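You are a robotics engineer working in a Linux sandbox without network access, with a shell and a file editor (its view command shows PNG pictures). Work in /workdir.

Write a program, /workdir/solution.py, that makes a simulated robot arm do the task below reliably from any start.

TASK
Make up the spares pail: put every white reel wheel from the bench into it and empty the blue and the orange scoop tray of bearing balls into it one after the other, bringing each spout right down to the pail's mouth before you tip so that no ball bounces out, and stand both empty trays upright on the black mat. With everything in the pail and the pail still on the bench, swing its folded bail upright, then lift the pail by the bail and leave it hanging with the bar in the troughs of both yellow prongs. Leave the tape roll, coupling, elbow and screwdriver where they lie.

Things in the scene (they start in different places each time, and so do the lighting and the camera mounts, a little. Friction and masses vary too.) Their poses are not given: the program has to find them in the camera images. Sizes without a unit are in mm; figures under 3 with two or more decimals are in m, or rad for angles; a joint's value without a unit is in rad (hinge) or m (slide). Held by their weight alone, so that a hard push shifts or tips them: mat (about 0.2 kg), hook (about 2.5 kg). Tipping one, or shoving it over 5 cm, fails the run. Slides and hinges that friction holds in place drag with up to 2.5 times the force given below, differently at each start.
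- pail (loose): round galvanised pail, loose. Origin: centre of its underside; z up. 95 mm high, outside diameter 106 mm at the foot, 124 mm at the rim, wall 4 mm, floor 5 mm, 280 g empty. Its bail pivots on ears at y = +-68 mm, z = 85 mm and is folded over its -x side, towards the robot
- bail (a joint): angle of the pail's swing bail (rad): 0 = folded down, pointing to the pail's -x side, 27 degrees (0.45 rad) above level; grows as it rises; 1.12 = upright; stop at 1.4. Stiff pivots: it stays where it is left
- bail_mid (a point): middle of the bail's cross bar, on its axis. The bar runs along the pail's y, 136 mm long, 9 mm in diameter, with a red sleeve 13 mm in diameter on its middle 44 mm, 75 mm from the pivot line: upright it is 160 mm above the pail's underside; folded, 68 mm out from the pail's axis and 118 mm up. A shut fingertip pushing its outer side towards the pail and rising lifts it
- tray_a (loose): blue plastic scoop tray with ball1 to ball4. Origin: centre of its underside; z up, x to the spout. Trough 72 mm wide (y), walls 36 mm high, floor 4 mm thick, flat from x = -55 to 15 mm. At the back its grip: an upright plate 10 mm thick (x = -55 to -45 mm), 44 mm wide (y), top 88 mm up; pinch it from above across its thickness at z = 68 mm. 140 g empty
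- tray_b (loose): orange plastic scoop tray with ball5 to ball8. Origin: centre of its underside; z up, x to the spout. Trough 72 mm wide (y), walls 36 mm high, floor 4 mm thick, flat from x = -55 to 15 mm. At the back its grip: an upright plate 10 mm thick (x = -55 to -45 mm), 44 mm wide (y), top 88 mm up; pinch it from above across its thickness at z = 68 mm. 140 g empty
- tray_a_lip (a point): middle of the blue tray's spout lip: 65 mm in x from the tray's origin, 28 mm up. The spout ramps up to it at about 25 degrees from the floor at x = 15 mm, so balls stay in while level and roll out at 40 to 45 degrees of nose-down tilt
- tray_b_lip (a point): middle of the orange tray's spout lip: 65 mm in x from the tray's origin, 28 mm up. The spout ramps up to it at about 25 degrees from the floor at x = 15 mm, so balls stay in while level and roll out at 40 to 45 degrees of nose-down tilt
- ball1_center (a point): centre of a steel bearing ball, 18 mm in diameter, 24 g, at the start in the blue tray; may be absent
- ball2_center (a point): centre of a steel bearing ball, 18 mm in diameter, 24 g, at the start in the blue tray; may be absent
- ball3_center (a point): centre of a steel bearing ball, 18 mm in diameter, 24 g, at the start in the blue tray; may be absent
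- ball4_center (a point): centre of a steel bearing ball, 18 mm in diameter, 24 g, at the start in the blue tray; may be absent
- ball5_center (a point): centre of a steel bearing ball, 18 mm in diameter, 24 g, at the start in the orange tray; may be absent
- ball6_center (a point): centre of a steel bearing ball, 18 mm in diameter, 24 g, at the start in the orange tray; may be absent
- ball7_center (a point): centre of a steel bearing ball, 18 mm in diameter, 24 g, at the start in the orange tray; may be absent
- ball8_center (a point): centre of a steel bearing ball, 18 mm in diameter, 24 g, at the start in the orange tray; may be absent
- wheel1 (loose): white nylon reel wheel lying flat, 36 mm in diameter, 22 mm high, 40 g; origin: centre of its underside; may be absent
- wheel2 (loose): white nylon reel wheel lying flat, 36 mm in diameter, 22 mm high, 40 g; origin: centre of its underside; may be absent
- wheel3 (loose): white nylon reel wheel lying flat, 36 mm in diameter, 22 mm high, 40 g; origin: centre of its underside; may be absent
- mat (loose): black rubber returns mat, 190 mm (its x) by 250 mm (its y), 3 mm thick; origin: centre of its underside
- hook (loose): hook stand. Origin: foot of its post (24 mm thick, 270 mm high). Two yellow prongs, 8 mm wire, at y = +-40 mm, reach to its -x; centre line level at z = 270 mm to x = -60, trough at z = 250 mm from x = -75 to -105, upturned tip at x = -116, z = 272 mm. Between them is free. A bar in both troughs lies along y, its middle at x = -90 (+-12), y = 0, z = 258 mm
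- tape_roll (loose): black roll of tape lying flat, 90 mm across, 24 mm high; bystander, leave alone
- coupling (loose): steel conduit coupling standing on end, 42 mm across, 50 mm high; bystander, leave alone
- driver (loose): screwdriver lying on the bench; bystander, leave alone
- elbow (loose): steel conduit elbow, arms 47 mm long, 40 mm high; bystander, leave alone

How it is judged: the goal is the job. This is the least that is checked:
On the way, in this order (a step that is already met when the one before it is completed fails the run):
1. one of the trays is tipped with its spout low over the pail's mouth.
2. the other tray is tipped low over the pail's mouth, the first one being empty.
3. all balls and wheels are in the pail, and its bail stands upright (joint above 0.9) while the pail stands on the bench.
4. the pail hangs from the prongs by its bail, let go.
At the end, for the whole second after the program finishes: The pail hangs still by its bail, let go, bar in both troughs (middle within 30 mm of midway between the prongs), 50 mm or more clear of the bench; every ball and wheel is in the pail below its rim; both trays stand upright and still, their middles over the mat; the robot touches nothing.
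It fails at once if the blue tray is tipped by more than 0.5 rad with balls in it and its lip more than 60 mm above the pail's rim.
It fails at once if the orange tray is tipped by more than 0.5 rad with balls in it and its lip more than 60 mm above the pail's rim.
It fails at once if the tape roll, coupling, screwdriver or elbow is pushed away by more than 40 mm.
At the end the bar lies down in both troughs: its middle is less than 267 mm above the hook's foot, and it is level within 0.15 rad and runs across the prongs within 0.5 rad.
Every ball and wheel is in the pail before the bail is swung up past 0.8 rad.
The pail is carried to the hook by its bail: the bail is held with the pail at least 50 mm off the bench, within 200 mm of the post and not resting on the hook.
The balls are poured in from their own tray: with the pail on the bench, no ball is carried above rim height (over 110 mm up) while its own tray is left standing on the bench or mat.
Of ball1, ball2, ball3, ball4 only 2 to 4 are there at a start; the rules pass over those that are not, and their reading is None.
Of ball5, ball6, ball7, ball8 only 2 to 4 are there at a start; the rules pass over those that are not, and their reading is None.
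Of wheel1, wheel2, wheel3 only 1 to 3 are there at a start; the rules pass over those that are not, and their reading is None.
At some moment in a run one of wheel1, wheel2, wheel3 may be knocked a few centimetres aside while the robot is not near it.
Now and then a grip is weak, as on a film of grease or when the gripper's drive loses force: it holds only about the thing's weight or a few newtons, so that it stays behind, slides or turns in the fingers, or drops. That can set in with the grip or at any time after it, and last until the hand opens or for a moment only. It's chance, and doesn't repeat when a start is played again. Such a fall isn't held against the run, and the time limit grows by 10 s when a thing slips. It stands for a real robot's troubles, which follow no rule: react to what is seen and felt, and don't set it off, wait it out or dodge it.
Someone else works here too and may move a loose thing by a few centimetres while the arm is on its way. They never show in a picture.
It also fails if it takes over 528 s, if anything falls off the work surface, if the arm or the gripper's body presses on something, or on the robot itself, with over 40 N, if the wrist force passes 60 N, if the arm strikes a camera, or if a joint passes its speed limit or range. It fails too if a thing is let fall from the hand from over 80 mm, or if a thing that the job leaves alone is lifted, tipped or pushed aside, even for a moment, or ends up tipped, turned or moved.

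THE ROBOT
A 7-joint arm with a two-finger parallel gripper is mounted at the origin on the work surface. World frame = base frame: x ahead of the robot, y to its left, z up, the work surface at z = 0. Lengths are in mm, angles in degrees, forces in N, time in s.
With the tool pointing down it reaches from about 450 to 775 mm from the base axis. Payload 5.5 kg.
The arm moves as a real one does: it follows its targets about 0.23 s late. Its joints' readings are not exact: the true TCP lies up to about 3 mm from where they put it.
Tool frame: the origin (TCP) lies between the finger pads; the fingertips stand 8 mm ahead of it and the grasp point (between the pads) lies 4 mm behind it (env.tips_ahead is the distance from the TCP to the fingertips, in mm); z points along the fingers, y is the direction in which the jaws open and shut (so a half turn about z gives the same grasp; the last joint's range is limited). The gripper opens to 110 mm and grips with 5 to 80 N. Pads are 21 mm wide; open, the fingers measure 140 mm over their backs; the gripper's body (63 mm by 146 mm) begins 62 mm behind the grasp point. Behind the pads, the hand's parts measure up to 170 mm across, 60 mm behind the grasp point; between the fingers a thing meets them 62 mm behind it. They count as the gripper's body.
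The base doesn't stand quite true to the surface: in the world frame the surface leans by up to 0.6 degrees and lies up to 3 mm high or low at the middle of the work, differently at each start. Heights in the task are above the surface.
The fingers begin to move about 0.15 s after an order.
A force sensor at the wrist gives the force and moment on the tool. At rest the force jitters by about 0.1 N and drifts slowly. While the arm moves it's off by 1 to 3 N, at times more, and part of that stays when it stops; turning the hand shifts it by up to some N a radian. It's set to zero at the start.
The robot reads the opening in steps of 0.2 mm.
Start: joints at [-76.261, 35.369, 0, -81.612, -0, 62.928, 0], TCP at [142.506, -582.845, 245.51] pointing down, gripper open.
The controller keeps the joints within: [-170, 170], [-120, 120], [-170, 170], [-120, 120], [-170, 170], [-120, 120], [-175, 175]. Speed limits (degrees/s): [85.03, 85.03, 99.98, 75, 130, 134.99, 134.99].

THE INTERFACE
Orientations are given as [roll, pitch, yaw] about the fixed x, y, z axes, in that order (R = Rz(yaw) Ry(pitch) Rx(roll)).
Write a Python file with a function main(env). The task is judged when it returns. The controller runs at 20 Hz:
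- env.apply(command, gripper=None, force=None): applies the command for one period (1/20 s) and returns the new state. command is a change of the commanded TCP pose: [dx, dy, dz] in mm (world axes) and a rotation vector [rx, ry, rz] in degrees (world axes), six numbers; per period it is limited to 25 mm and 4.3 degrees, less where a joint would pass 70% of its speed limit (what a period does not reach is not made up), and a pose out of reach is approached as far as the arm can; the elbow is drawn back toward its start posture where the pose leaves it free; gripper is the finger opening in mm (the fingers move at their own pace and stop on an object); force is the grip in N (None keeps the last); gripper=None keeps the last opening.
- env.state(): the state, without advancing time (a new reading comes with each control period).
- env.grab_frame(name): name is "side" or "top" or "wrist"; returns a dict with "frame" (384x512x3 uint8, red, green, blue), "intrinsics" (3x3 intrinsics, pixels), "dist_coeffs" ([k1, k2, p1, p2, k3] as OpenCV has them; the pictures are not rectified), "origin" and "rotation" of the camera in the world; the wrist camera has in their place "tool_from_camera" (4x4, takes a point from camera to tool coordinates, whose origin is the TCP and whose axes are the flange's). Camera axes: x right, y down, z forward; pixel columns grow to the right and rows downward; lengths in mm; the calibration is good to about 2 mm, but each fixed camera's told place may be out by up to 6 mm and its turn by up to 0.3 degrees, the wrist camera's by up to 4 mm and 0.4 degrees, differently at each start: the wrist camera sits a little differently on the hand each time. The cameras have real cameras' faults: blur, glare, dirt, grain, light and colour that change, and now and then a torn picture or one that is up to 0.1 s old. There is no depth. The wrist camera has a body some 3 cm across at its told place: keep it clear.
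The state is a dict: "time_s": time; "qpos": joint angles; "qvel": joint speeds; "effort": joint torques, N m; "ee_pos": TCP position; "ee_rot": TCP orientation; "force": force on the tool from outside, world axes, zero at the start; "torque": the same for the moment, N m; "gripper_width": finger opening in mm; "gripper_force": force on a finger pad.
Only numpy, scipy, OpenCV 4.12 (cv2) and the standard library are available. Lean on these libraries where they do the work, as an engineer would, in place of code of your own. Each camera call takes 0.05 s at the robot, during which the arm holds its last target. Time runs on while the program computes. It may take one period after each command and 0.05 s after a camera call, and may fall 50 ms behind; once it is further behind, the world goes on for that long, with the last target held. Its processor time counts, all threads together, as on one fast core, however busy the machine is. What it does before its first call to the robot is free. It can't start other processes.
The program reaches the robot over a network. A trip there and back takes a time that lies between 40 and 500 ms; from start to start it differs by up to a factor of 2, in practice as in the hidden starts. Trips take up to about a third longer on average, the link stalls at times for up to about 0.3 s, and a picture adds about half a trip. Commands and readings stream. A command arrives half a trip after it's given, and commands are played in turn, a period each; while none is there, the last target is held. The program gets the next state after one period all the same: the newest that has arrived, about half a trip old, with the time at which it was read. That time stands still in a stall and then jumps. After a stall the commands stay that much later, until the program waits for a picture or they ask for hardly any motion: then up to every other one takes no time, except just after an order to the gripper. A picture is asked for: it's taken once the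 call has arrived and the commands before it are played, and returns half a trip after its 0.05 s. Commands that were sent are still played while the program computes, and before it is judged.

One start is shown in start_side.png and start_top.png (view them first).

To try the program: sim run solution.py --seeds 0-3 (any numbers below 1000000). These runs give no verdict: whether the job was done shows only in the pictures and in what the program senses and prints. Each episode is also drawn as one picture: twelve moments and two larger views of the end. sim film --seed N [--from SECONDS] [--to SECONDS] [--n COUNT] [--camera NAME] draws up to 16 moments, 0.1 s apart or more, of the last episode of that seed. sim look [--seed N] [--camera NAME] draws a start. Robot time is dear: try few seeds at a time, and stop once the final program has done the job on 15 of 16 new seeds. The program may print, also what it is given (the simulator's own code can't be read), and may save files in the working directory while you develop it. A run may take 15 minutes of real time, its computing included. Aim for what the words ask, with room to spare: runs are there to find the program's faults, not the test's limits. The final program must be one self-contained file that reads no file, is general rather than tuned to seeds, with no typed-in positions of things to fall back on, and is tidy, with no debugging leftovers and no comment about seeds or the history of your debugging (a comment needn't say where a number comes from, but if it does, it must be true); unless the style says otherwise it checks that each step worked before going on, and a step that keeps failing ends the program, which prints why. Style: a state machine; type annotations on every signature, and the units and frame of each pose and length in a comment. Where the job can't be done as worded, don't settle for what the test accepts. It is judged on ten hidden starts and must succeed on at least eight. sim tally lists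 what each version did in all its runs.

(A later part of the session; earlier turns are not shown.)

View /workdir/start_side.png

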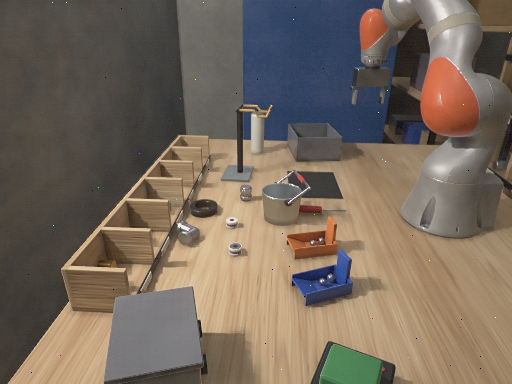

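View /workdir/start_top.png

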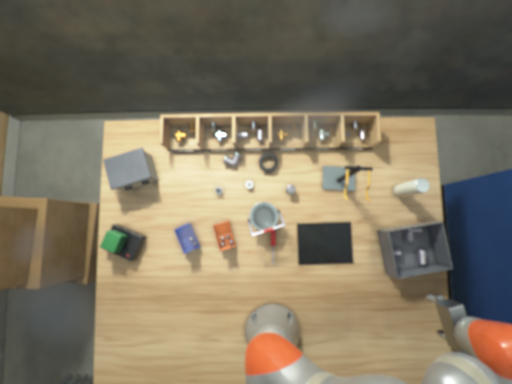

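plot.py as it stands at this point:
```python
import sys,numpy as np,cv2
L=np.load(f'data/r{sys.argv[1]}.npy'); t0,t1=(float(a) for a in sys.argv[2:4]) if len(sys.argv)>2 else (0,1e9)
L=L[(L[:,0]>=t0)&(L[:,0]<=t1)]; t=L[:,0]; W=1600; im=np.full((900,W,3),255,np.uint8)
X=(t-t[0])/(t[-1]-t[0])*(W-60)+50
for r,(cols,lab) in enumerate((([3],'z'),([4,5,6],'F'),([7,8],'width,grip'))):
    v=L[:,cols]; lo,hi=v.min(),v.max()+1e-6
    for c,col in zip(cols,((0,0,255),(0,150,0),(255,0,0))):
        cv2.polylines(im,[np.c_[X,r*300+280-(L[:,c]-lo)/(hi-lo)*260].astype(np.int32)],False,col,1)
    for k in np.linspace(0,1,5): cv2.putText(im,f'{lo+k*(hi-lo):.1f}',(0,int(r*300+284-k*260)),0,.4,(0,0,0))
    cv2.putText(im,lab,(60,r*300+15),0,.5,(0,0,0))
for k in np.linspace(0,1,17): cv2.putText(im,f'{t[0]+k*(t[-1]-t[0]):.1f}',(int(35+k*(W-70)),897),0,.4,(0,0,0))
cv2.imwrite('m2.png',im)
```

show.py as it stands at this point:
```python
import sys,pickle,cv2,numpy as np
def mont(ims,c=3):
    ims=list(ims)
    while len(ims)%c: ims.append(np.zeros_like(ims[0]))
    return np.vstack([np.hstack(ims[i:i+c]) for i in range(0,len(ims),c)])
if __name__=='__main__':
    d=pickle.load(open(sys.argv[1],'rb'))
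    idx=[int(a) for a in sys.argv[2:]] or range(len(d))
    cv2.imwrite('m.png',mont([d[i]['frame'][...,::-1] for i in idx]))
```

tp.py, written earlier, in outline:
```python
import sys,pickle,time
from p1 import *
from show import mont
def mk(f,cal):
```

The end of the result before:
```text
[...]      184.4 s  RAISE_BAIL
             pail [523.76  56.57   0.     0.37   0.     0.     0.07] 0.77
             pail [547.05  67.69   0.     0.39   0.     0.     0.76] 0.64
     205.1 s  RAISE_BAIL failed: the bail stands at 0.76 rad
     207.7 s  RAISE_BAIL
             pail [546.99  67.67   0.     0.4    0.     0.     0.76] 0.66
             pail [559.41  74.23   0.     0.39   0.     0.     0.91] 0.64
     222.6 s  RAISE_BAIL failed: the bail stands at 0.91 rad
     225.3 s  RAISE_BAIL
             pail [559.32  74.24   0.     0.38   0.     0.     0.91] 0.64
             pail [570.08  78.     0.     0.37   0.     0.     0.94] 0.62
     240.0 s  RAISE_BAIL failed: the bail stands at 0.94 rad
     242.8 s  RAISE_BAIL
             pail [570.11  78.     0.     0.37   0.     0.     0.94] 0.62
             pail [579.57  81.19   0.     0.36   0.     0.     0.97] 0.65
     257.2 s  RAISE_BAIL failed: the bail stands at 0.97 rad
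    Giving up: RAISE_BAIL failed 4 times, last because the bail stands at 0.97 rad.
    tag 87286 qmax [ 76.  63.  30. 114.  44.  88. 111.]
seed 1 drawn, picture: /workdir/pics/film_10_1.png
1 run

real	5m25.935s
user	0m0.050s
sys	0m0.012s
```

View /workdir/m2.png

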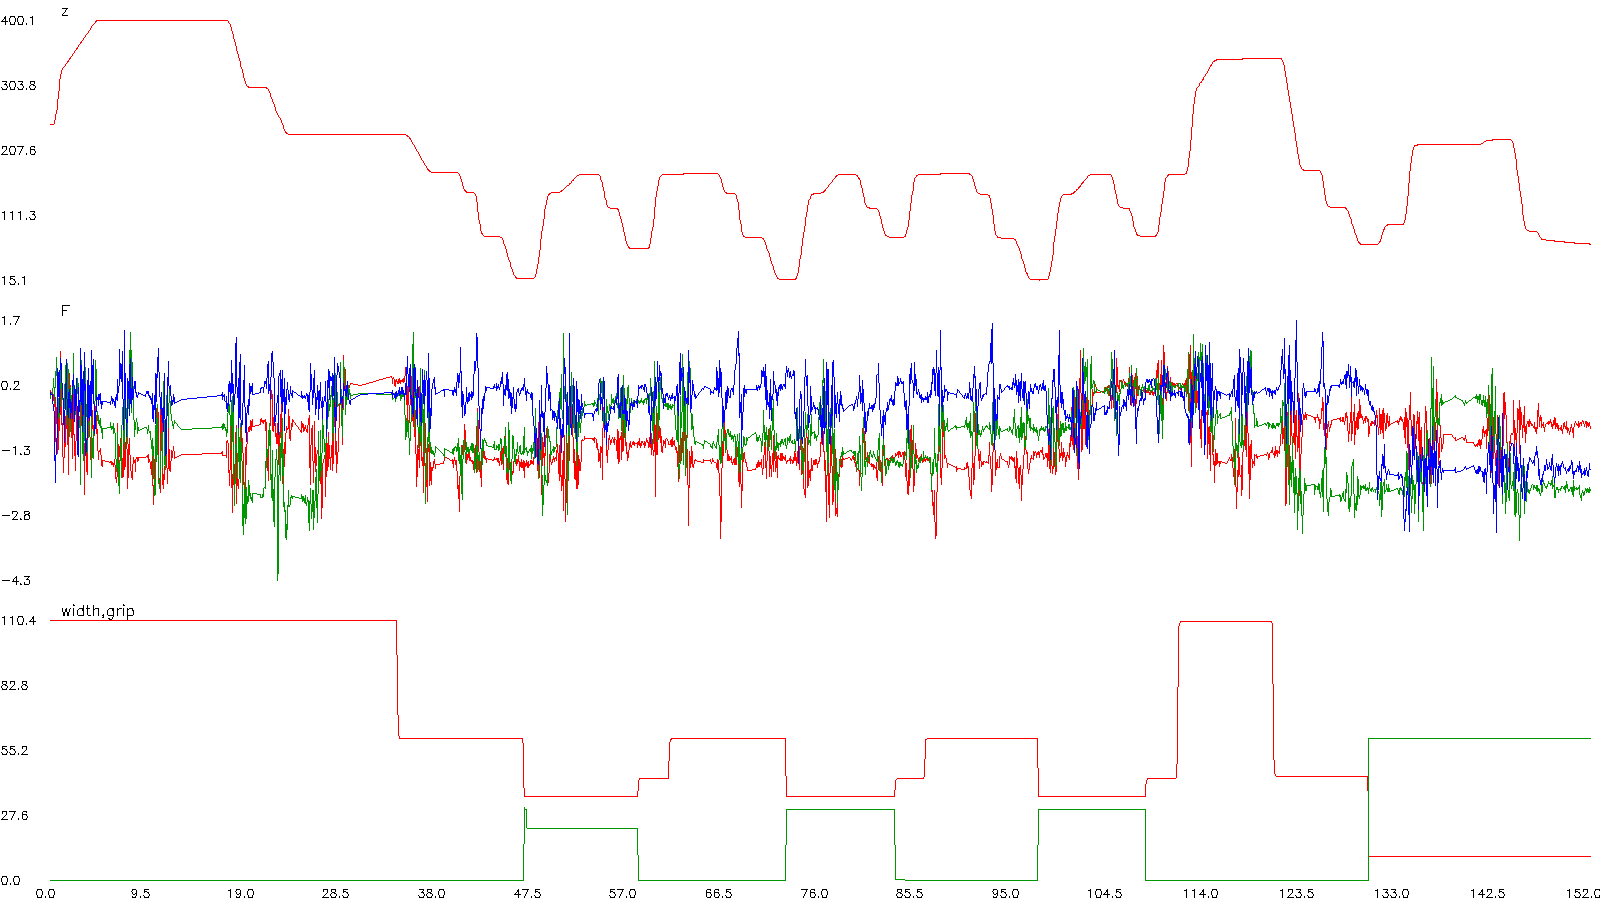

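```bash
cd /workdir; python3 plot.py 87286 190 225; python3 - <<'E'
import numpy as np,pickle,cv2
from show import mont
d=pickle.load(open('data/r87286.pkl','rb')); print(len(d),[round(f['state']['time_s']) for f in d])
d=[f for f in d if 78<f['state']['time_s']<223]
cv2.imwrite('m.png',mont([f['frame'][...,::-1] for f in d[:7]+d[-9:]],4))
E
sim film --seed 1 --from 88 --to 98 --n 8 --camera side
```

View /workdir/m.png

View /workdir/m2.png

```text
41 [6, 10, 13, 22, 26, 32, 39, 42, 51, 63, 66, 71, 74, 80, 85, 88, 101, 108, 111, 122, 131, 134, 140, 145, 148, 161, 168, 171, 182, 191, 194, 205, 211, 213, 222, 228, 231, 240, 246, 249, 257]
picture: /workdir/pics/part_0_1.png
```

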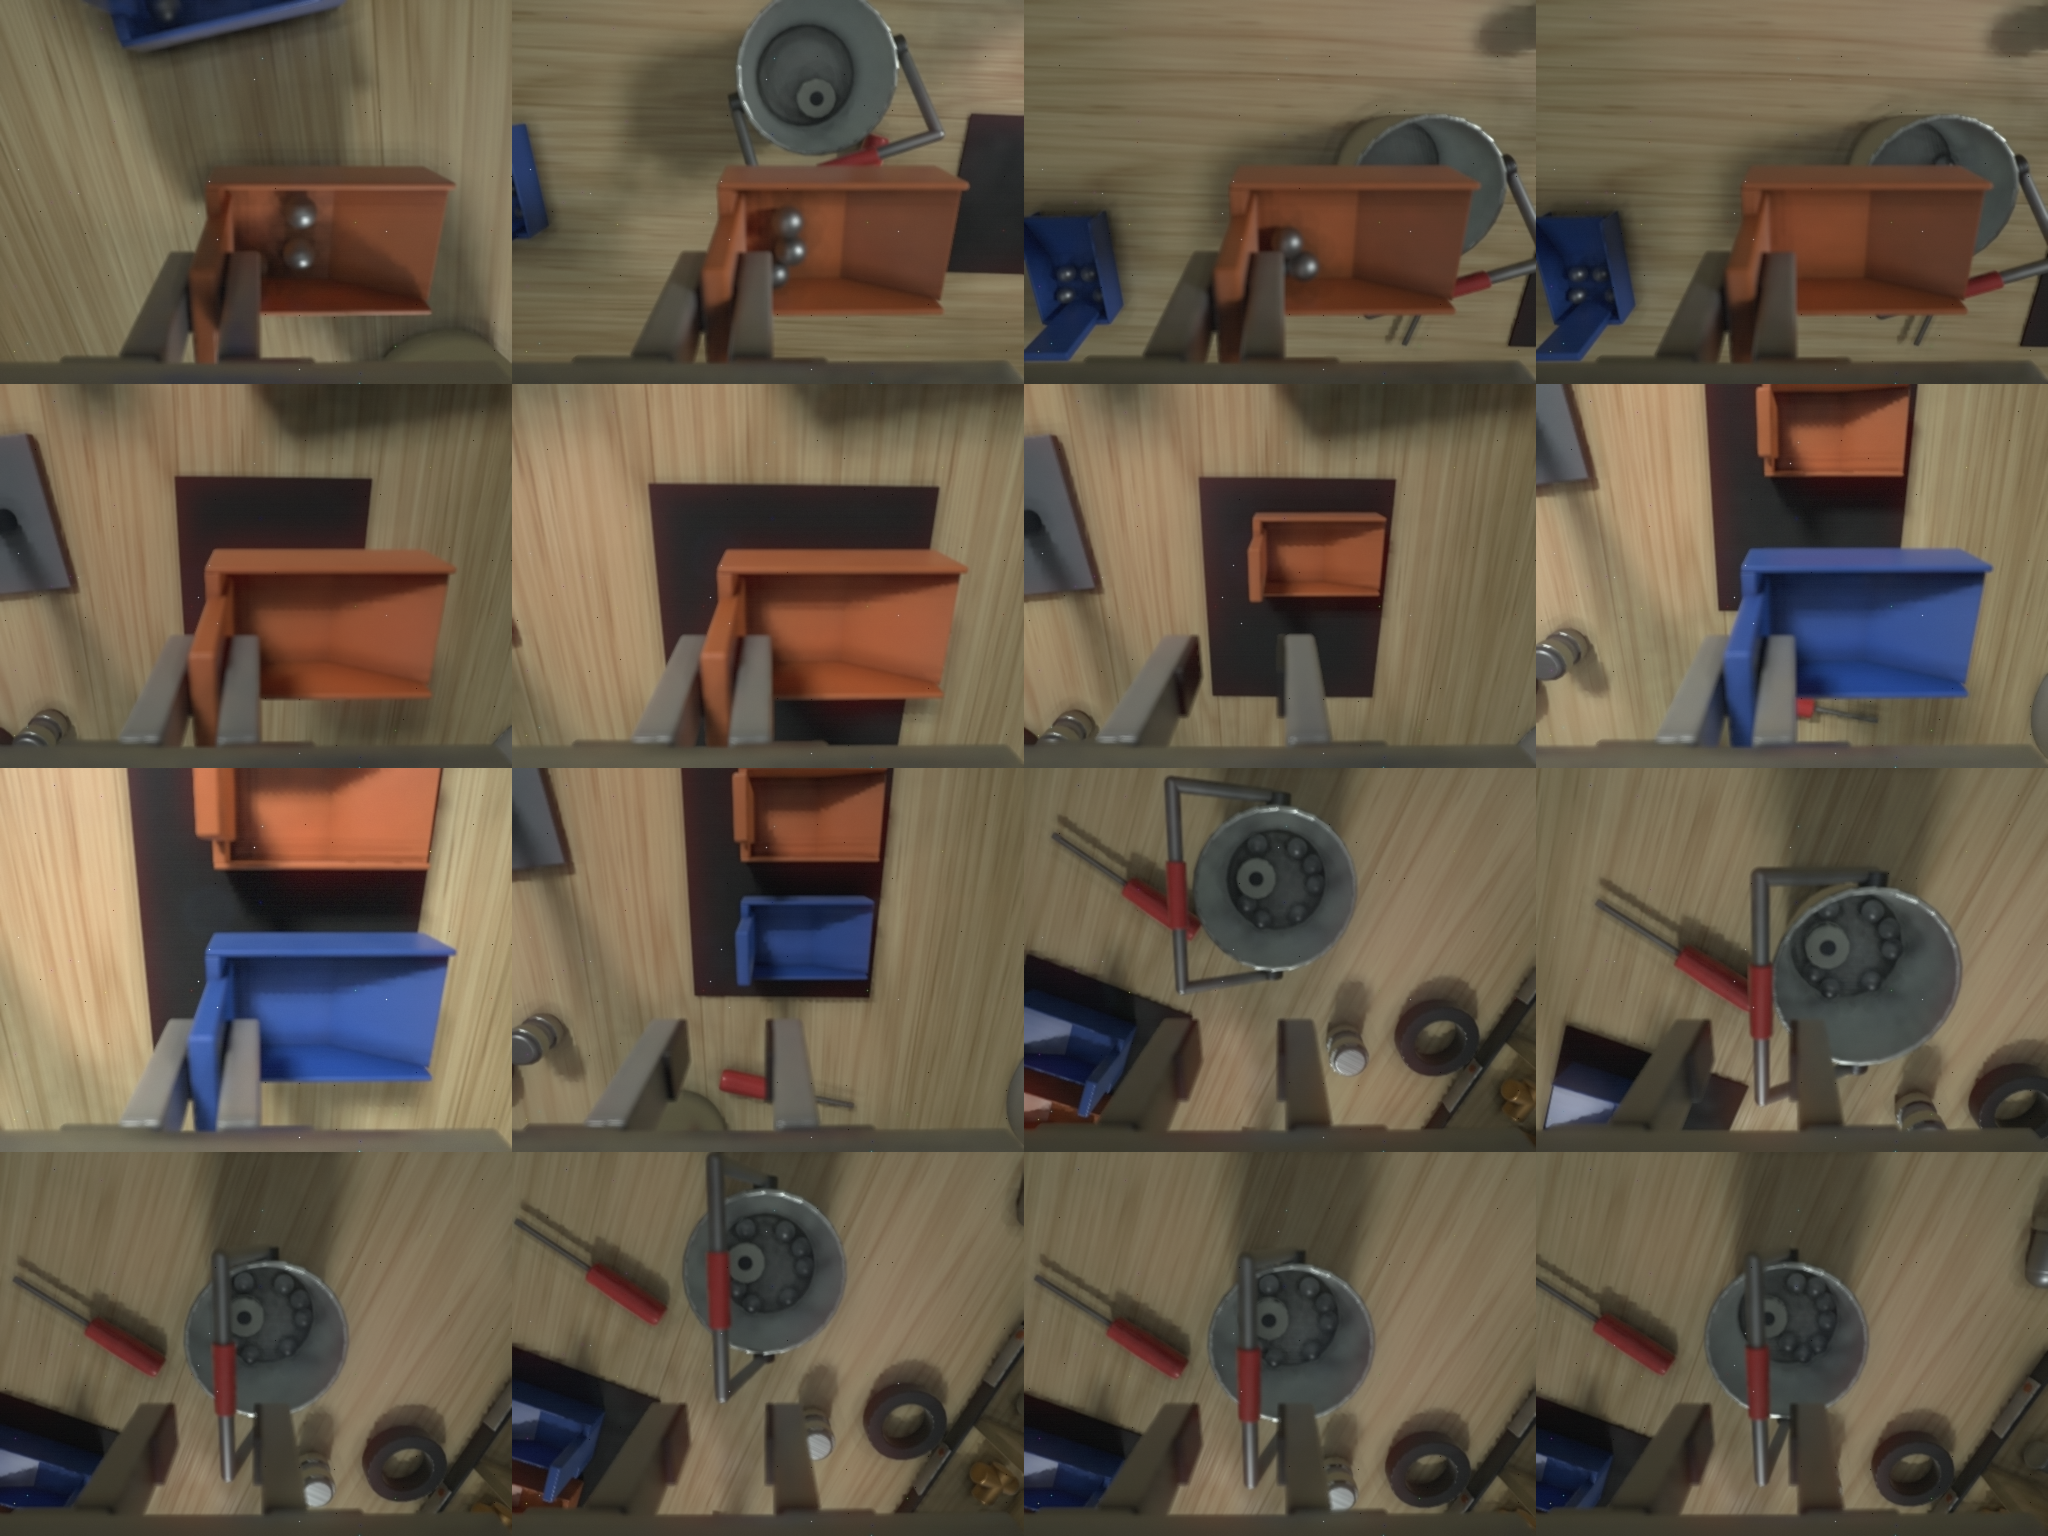

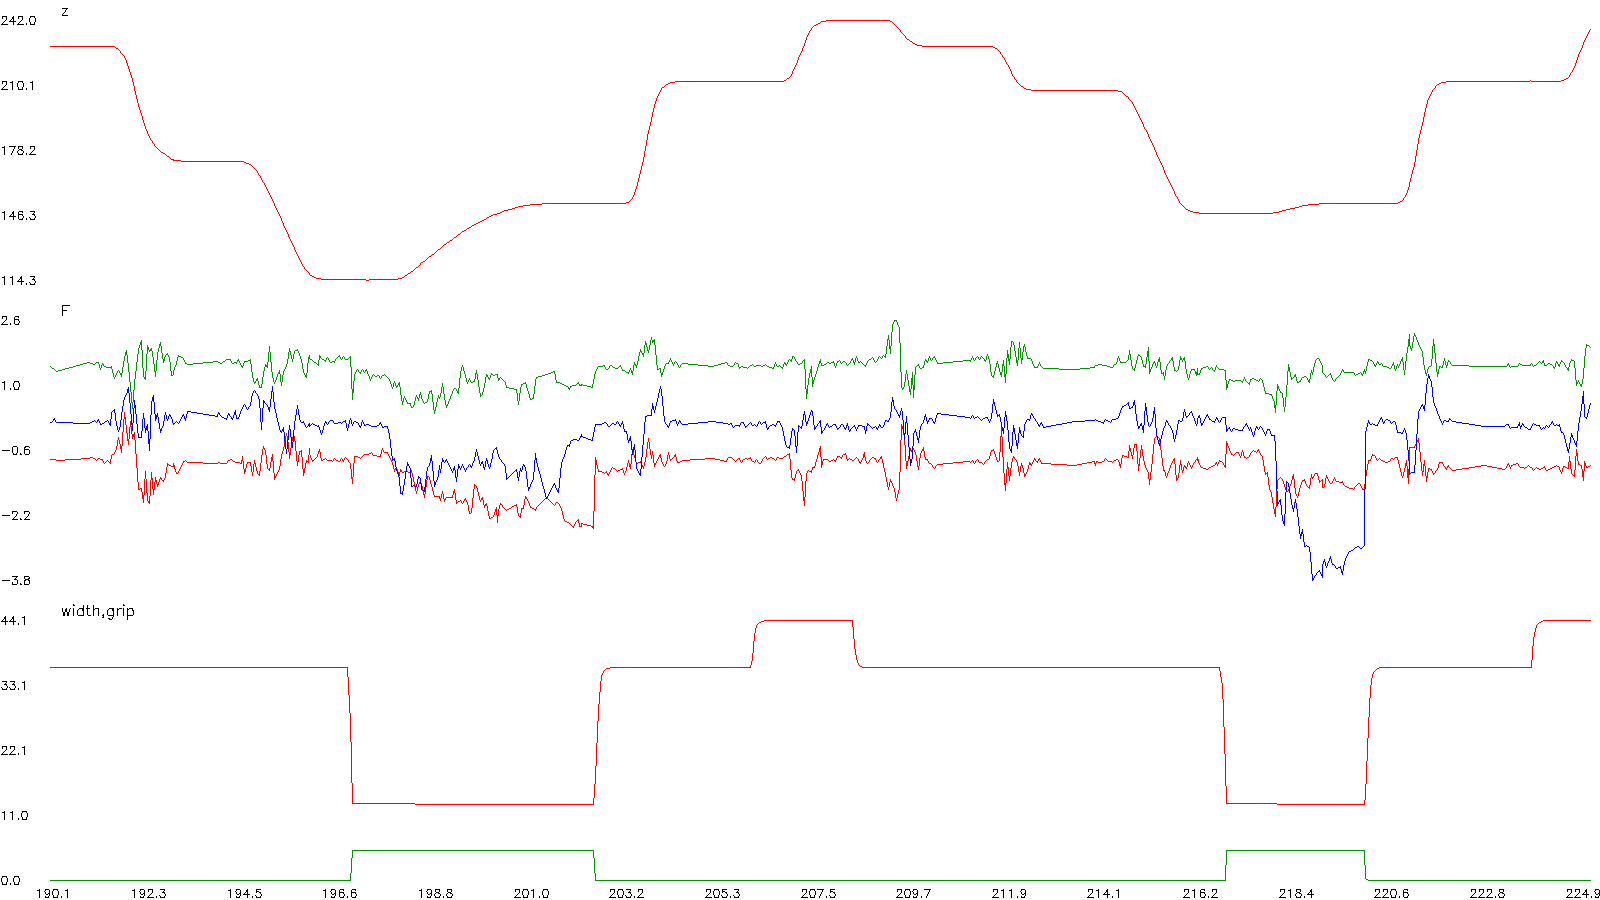

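View /workdir/pics/part_0_1.png

```bash
cd /workdir; cat > t4.py <<'E'
from tp import *
d=pickle.load(open('data/r87286.pkl','rb')); ims=[]
for i,sh in ((13,1),(22,0)):
    f=d[i]; v=mk(f,Calibration(f['cal'])); e=v.tool@np.linalg.inv(pointing_down((-50,0,64),-np.pi/2))
    g=Sighting(TRAYS[sh],np.r_[e[:3,3],Rotation.from_matrix(e[:3,:3]).as_euler('xyz')[::-1],0]); r=refine(v,g,IN_THE_AIR)
    ims+=[draw(f,v,[x],3)[400:1152,450:1450] for x in (g,r)]
cv2.imwrite('m.png',mont(ims,2))
E
python3 t4.py
```

View /workdir/m.png

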